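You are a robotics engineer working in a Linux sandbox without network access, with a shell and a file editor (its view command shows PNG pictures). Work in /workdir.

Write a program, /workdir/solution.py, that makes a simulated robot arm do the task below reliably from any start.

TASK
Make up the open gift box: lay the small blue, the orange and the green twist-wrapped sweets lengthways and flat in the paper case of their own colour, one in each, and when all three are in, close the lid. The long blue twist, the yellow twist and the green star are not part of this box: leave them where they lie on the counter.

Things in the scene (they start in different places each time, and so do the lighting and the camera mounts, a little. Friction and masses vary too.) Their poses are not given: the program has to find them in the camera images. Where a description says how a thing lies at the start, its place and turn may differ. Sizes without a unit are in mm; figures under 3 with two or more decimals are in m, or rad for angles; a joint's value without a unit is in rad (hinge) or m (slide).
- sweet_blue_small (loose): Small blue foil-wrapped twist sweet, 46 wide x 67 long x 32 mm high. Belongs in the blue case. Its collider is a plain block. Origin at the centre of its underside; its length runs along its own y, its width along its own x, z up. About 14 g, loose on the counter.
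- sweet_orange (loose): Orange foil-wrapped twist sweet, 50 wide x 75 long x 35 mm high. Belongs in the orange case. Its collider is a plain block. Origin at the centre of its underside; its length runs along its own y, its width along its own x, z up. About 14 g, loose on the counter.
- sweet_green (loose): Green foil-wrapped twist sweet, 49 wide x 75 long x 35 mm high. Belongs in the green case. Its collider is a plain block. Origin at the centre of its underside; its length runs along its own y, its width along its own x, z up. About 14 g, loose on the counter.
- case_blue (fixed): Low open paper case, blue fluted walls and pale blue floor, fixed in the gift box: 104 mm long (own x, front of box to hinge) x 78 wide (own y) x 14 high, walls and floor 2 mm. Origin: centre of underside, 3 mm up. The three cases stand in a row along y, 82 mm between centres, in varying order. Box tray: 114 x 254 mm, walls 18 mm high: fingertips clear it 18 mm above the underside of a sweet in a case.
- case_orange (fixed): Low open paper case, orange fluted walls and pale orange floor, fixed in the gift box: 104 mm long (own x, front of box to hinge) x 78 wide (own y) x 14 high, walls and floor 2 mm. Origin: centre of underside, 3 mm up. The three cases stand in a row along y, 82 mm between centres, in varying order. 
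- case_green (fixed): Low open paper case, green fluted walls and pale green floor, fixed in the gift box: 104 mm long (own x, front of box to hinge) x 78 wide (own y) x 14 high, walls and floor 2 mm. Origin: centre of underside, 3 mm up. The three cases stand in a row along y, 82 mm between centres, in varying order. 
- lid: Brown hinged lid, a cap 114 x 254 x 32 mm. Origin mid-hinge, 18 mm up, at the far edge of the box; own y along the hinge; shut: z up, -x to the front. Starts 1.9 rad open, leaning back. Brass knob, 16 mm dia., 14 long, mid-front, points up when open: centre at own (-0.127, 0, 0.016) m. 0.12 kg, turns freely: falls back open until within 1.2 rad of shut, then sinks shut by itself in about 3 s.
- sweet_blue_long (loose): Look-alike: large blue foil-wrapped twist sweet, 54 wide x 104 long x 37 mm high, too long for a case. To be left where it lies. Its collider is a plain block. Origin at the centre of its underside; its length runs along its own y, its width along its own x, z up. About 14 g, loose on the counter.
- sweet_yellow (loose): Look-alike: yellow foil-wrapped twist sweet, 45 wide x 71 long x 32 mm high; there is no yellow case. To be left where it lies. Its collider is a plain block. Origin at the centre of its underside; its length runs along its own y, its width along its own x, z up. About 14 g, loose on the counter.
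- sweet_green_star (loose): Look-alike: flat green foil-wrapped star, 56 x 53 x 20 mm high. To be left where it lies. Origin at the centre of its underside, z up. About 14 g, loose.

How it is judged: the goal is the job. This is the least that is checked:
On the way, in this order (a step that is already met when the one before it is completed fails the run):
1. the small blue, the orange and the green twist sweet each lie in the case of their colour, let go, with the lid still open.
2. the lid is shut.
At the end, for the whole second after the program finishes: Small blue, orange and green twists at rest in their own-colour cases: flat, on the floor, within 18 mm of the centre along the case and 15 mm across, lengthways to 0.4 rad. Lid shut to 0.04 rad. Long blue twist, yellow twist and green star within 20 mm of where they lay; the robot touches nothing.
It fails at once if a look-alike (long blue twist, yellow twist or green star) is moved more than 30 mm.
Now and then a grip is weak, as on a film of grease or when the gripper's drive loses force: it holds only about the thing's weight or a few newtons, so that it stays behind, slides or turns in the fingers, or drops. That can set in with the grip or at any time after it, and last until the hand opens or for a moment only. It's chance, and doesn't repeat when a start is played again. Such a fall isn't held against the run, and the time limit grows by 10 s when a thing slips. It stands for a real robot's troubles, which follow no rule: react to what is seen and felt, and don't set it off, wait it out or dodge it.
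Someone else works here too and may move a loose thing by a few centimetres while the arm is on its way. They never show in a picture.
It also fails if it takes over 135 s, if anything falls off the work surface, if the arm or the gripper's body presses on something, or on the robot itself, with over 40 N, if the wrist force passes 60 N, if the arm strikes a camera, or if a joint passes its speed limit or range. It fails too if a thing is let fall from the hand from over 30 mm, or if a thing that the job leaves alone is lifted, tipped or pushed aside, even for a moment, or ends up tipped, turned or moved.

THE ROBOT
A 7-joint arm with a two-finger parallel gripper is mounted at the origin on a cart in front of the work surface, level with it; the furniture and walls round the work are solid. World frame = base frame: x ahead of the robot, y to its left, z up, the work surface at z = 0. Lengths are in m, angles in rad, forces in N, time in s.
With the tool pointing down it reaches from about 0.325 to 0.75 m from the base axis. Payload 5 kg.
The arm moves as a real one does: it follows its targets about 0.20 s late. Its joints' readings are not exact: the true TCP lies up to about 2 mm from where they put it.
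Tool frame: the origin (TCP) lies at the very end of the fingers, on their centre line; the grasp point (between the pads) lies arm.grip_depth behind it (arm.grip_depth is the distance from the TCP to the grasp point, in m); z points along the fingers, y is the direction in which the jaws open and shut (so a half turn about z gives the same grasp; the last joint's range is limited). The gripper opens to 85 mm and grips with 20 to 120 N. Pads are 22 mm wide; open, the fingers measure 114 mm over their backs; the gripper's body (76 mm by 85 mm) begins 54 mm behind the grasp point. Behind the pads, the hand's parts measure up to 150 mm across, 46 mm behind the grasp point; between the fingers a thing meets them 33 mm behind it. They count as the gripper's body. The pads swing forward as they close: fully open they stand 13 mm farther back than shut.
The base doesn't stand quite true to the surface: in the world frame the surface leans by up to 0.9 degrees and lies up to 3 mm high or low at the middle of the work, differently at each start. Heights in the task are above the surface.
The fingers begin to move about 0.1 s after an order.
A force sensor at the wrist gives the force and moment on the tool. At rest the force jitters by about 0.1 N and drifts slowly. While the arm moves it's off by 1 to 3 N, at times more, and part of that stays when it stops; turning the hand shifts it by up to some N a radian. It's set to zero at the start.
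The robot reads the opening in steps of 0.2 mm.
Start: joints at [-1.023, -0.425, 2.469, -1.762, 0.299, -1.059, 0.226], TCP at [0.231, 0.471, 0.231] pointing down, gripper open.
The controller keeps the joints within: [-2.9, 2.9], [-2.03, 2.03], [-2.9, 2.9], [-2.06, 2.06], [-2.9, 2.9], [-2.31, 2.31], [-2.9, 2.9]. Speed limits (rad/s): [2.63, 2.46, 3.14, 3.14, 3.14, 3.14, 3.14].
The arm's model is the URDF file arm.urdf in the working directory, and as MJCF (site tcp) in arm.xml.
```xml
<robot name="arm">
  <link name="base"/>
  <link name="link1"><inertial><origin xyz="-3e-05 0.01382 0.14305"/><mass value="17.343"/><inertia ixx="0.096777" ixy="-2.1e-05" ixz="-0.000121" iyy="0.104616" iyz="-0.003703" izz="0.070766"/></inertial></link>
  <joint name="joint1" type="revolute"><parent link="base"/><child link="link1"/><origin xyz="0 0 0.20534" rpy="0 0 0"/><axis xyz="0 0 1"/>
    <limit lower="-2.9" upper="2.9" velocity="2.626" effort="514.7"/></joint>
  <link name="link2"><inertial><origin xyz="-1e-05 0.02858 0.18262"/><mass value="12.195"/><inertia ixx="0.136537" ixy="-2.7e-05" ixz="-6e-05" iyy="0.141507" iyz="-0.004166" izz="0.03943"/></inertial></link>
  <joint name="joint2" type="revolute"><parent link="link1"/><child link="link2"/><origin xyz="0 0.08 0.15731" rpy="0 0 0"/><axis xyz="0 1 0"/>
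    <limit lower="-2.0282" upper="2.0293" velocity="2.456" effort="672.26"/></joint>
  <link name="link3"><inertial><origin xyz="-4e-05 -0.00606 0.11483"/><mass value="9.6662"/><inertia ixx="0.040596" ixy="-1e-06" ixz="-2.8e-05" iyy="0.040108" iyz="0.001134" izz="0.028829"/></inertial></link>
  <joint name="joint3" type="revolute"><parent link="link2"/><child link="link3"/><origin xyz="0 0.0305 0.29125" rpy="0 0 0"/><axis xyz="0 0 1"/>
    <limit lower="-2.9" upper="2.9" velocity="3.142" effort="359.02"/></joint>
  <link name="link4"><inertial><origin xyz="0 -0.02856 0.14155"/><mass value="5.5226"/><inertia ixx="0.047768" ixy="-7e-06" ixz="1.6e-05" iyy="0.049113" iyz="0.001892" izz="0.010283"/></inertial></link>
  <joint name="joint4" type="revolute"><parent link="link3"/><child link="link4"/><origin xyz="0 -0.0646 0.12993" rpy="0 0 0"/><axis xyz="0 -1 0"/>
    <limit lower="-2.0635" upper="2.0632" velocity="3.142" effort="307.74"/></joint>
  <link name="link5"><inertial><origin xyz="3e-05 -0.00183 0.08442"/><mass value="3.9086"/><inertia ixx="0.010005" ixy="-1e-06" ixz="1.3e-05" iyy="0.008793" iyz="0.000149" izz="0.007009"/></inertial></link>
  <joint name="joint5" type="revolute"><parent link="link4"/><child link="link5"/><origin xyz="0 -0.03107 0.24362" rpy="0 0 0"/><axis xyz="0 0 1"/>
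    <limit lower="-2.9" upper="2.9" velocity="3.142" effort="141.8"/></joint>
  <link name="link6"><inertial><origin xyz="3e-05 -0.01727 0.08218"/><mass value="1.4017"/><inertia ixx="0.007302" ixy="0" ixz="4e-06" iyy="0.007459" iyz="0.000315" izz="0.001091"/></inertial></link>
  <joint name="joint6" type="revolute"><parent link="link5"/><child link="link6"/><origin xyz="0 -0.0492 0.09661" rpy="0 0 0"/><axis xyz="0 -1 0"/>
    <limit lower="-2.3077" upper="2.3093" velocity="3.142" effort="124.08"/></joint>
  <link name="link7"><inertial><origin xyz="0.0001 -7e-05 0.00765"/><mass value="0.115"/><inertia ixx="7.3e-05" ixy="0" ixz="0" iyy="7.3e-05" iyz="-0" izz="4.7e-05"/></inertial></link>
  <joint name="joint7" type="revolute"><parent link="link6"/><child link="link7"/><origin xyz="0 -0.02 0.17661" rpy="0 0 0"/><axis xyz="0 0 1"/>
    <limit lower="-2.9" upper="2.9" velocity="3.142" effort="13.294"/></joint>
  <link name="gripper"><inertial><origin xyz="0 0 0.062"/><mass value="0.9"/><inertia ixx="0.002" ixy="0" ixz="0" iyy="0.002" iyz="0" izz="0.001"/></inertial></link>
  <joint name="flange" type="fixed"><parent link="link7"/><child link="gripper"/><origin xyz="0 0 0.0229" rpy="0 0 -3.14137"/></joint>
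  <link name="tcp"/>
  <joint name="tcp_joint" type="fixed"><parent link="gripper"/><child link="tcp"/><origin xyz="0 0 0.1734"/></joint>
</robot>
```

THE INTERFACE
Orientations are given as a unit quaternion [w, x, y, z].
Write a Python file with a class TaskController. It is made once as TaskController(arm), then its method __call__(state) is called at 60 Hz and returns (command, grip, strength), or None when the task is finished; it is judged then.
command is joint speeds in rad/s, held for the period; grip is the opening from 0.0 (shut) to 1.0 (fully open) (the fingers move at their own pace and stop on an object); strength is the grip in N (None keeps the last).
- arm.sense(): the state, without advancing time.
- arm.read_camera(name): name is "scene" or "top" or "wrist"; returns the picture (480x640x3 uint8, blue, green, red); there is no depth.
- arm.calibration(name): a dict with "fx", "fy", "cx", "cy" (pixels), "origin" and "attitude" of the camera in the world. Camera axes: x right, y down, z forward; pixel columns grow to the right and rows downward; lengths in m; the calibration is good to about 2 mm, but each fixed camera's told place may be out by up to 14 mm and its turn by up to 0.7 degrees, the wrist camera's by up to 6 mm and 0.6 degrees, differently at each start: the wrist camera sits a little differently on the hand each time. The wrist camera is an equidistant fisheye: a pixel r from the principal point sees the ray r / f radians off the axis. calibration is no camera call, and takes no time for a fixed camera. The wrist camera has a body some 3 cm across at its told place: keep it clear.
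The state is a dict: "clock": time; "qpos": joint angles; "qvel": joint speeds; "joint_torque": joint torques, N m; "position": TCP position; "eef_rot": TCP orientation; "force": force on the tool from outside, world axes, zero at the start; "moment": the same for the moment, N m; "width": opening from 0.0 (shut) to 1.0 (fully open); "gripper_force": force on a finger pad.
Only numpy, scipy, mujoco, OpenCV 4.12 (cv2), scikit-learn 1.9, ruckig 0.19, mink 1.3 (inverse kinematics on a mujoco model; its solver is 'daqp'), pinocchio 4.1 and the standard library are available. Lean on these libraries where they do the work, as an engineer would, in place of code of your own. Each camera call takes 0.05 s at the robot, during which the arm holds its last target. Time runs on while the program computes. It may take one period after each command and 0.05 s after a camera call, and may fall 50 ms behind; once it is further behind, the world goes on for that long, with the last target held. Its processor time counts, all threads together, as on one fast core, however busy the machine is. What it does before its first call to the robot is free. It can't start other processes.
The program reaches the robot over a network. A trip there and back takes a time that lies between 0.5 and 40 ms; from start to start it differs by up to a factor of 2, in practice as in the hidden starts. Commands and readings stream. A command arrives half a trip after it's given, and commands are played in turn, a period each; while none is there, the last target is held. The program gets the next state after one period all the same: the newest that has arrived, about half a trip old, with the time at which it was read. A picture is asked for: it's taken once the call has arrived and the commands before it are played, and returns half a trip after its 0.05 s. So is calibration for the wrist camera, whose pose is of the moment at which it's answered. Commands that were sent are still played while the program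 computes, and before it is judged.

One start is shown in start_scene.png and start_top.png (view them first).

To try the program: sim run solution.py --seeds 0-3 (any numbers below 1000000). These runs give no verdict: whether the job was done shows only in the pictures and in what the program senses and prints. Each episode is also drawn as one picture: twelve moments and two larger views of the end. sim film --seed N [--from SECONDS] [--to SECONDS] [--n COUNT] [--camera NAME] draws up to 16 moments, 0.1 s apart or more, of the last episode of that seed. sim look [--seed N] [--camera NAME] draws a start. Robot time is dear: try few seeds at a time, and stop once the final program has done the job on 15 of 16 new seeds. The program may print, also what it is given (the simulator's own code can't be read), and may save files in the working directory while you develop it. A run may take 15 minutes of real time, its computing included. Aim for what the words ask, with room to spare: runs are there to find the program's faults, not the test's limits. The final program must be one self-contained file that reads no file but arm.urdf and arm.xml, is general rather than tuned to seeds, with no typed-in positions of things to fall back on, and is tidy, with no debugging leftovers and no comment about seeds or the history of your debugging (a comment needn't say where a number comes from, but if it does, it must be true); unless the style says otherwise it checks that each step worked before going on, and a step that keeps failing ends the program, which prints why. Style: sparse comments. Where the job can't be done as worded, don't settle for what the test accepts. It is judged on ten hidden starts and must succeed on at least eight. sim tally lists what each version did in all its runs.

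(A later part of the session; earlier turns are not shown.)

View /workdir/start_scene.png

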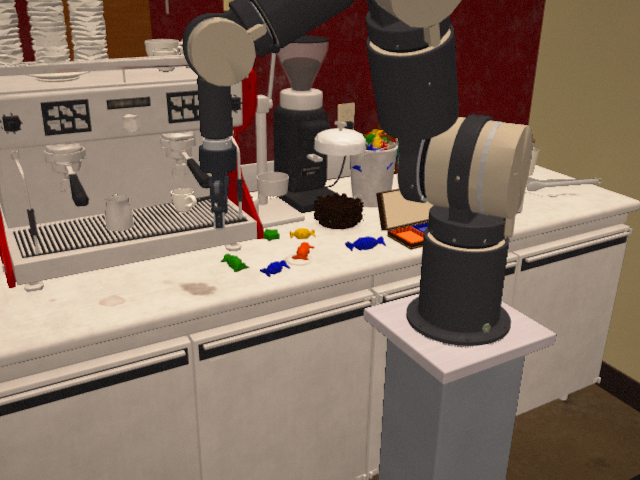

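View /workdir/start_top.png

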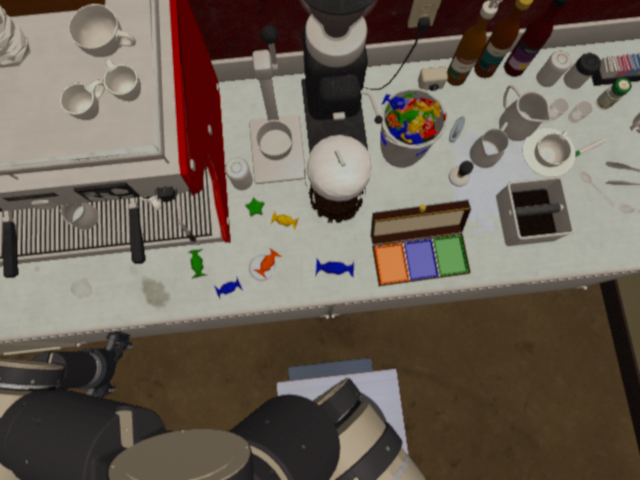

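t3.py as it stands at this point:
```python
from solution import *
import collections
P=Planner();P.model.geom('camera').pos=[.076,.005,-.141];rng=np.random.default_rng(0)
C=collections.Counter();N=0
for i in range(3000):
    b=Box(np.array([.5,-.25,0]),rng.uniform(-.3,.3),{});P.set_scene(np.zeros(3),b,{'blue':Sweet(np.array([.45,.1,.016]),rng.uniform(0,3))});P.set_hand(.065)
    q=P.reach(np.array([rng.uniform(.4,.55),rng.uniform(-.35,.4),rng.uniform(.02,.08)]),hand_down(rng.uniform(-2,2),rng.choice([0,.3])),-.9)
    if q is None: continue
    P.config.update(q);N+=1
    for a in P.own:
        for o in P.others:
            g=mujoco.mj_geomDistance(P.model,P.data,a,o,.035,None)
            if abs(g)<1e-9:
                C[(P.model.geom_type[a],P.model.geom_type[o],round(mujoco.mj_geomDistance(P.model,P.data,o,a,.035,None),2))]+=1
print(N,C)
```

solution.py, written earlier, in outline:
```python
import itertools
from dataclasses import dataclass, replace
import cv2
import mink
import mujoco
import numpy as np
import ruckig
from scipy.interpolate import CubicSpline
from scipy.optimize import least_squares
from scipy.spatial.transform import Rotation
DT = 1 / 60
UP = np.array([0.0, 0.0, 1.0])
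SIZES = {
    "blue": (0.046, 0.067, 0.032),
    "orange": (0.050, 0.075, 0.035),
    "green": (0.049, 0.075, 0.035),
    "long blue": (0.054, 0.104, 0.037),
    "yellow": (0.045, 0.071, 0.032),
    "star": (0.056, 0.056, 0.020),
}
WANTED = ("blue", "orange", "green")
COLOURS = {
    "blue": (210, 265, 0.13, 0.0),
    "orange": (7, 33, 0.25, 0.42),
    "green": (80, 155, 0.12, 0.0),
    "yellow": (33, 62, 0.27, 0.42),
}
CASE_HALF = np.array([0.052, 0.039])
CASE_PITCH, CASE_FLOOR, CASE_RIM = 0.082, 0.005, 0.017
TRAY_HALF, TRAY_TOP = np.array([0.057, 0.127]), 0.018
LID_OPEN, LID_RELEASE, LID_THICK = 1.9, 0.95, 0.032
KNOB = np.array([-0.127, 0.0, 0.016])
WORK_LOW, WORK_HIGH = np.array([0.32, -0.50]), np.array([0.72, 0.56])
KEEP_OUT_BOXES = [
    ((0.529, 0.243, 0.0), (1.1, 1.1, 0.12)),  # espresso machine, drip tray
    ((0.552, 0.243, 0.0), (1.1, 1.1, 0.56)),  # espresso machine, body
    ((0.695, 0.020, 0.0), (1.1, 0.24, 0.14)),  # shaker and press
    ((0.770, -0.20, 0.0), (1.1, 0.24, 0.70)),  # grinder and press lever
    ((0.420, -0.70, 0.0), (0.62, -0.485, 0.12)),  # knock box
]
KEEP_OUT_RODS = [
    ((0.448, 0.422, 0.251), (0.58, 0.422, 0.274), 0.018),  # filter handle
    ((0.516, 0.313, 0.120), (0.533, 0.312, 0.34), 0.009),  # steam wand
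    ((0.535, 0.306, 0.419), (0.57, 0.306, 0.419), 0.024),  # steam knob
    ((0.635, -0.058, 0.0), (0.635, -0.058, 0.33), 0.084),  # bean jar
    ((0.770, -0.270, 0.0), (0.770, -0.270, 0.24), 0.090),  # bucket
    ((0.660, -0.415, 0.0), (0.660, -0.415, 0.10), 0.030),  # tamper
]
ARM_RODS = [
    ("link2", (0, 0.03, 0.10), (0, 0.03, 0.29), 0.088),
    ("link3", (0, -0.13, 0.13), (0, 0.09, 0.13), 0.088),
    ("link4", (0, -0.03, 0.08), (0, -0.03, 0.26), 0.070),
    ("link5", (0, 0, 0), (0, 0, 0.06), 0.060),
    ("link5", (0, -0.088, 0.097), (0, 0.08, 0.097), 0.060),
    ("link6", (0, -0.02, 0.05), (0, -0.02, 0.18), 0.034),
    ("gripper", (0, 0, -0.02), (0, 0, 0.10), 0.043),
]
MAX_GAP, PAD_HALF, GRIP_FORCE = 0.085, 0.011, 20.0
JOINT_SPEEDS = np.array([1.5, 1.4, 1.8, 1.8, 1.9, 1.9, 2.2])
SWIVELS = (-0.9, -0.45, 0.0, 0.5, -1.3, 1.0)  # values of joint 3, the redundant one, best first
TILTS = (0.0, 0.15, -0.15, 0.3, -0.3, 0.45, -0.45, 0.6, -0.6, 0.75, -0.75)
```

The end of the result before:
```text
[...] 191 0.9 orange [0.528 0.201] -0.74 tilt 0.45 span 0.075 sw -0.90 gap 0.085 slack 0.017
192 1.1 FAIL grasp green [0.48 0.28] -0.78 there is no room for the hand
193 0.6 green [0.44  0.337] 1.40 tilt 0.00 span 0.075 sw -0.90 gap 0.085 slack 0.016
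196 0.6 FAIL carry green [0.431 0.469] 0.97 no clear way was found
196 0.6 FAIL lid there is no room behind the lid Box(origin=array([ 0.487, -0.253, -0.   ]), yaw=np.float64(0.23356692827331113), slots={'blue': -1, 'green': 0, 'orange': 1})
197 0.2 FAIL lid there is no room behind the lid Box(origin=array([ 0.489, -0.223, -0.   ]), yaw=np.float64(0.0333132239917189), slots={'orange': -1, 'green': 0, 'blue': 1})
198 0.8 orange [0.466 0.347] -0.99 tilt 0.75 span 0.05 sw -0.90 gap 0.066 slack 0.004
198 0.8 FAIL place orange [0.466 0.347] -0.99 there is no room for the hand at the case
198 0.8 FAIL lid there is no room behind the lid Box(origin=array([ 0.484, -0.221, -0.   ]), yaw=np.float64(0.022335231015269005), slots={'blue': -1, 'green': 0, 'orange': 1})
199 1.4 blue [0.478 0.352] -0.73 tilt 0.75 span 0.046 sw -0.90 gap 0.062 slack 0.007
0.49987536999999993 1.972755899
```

```bash
cd /workdir; cat > t3.py <<'E'
from solution import *
import collections
P=Planner();P.model.geom('camera').pos=[.076,.005,-.141];rng=np.random.default_rng(0)
C=collections.Counter();N=0;k=0
for i in range(1500):
    b=Box(np.array([.5,-.25,0]),rng.uniform(-.3,.3),{});P.set_scene(np.zeros(3),b,{'blue':Sweet(np.array([.45,.1,.016]),rng.uniform(0,3))});P.set_hand(.065)
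    q=P.reach(np.array([rng.uniform(.4,.55),rng.uniform(-.35,.4),rng.uniform(.02,.08)]),hand_down(rng.uniform(-2,2),rng.choice([0,.3])),-.9)
    if q is None: continue
    P.config.update(q);N+=1
    for a in P.own:
        for o in P.others:
            g=mujoco.mj_geomDistance(P.model,P.data,a,o,.035,None)
            if abs(g)<1e-9:
                C[(P.model.geom(a).name,P.model.body(P.model.geom_bodyid[o]).name)]+=1;k+=1
                if k<10:
                    r=[]
                    for dm in (.02,.1,1): r.append(mujoco.mj_geomDistance(P.model,P.data,a,o,dm,None))
                    for e in (1e-5,1e-3):
                        P.config.update(q+e*rng.normal(size=7));r.append(mujoco.mj_geomDistance(P.model,P.data,a,o,.035,None))
                    P.config.update(q);print(r)
print(N,C,P.model.opt.ccd_iterations,P.model.opt.ccd_tolerance)
E
python t3.py
```

```text
[0.0, 0.0, 0.0, 0.017367628008122263, 0.01759626345246134]
[0.02, 0.0, 0.0, 0.02361720616266507, 0.024307063263029675]
[0.02, 0.0, 0.0, 0.03275396838964484, 0.033206016242423364]
[0.02, 0.0, 0.0, 0.0281766209438609, 0.027904725517393383]
[0.0, 0.0, 0.0, 0.0, 0.00804761868845432]
[0.0, 0.0, 0.0, 0.0, 0.014457425502093033]
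[0.0, 0.0, 0.0, 0.016845472934577055, 0.0]
[0.02, 0.0, 0.0, 0.020335218474496482, 0.020714216311843215]
[0.0, 0.0, 0.0, 0.014049526283623995, 0.015185626979048183]
1480 Counter({('outer links', 'room'): 26, ('inner links', 'room'): 20, ('inner links', 'lid'): 18, ('knuckle-1', 'lid'): 15, ('outer links', 'lid'): 14, ('pad-1', 'tray'): 12, ('pad1', 'tray'): 11, ('pad-1', 'lid'): 8, ('knuckle1', 'room'): 8, ('knuckle-1', 'room'): 7, ('knuckle1', 'lid'): 7, ('pad1', 'lid'): 7, ('pad-1', 'room'): 6, ('pad1', 'room'): 5, ('load', 'room'): 5, ('pad1', 'blue'): 4, ('knuckle-1', 'blue'): 1}) 35 1e-06
```

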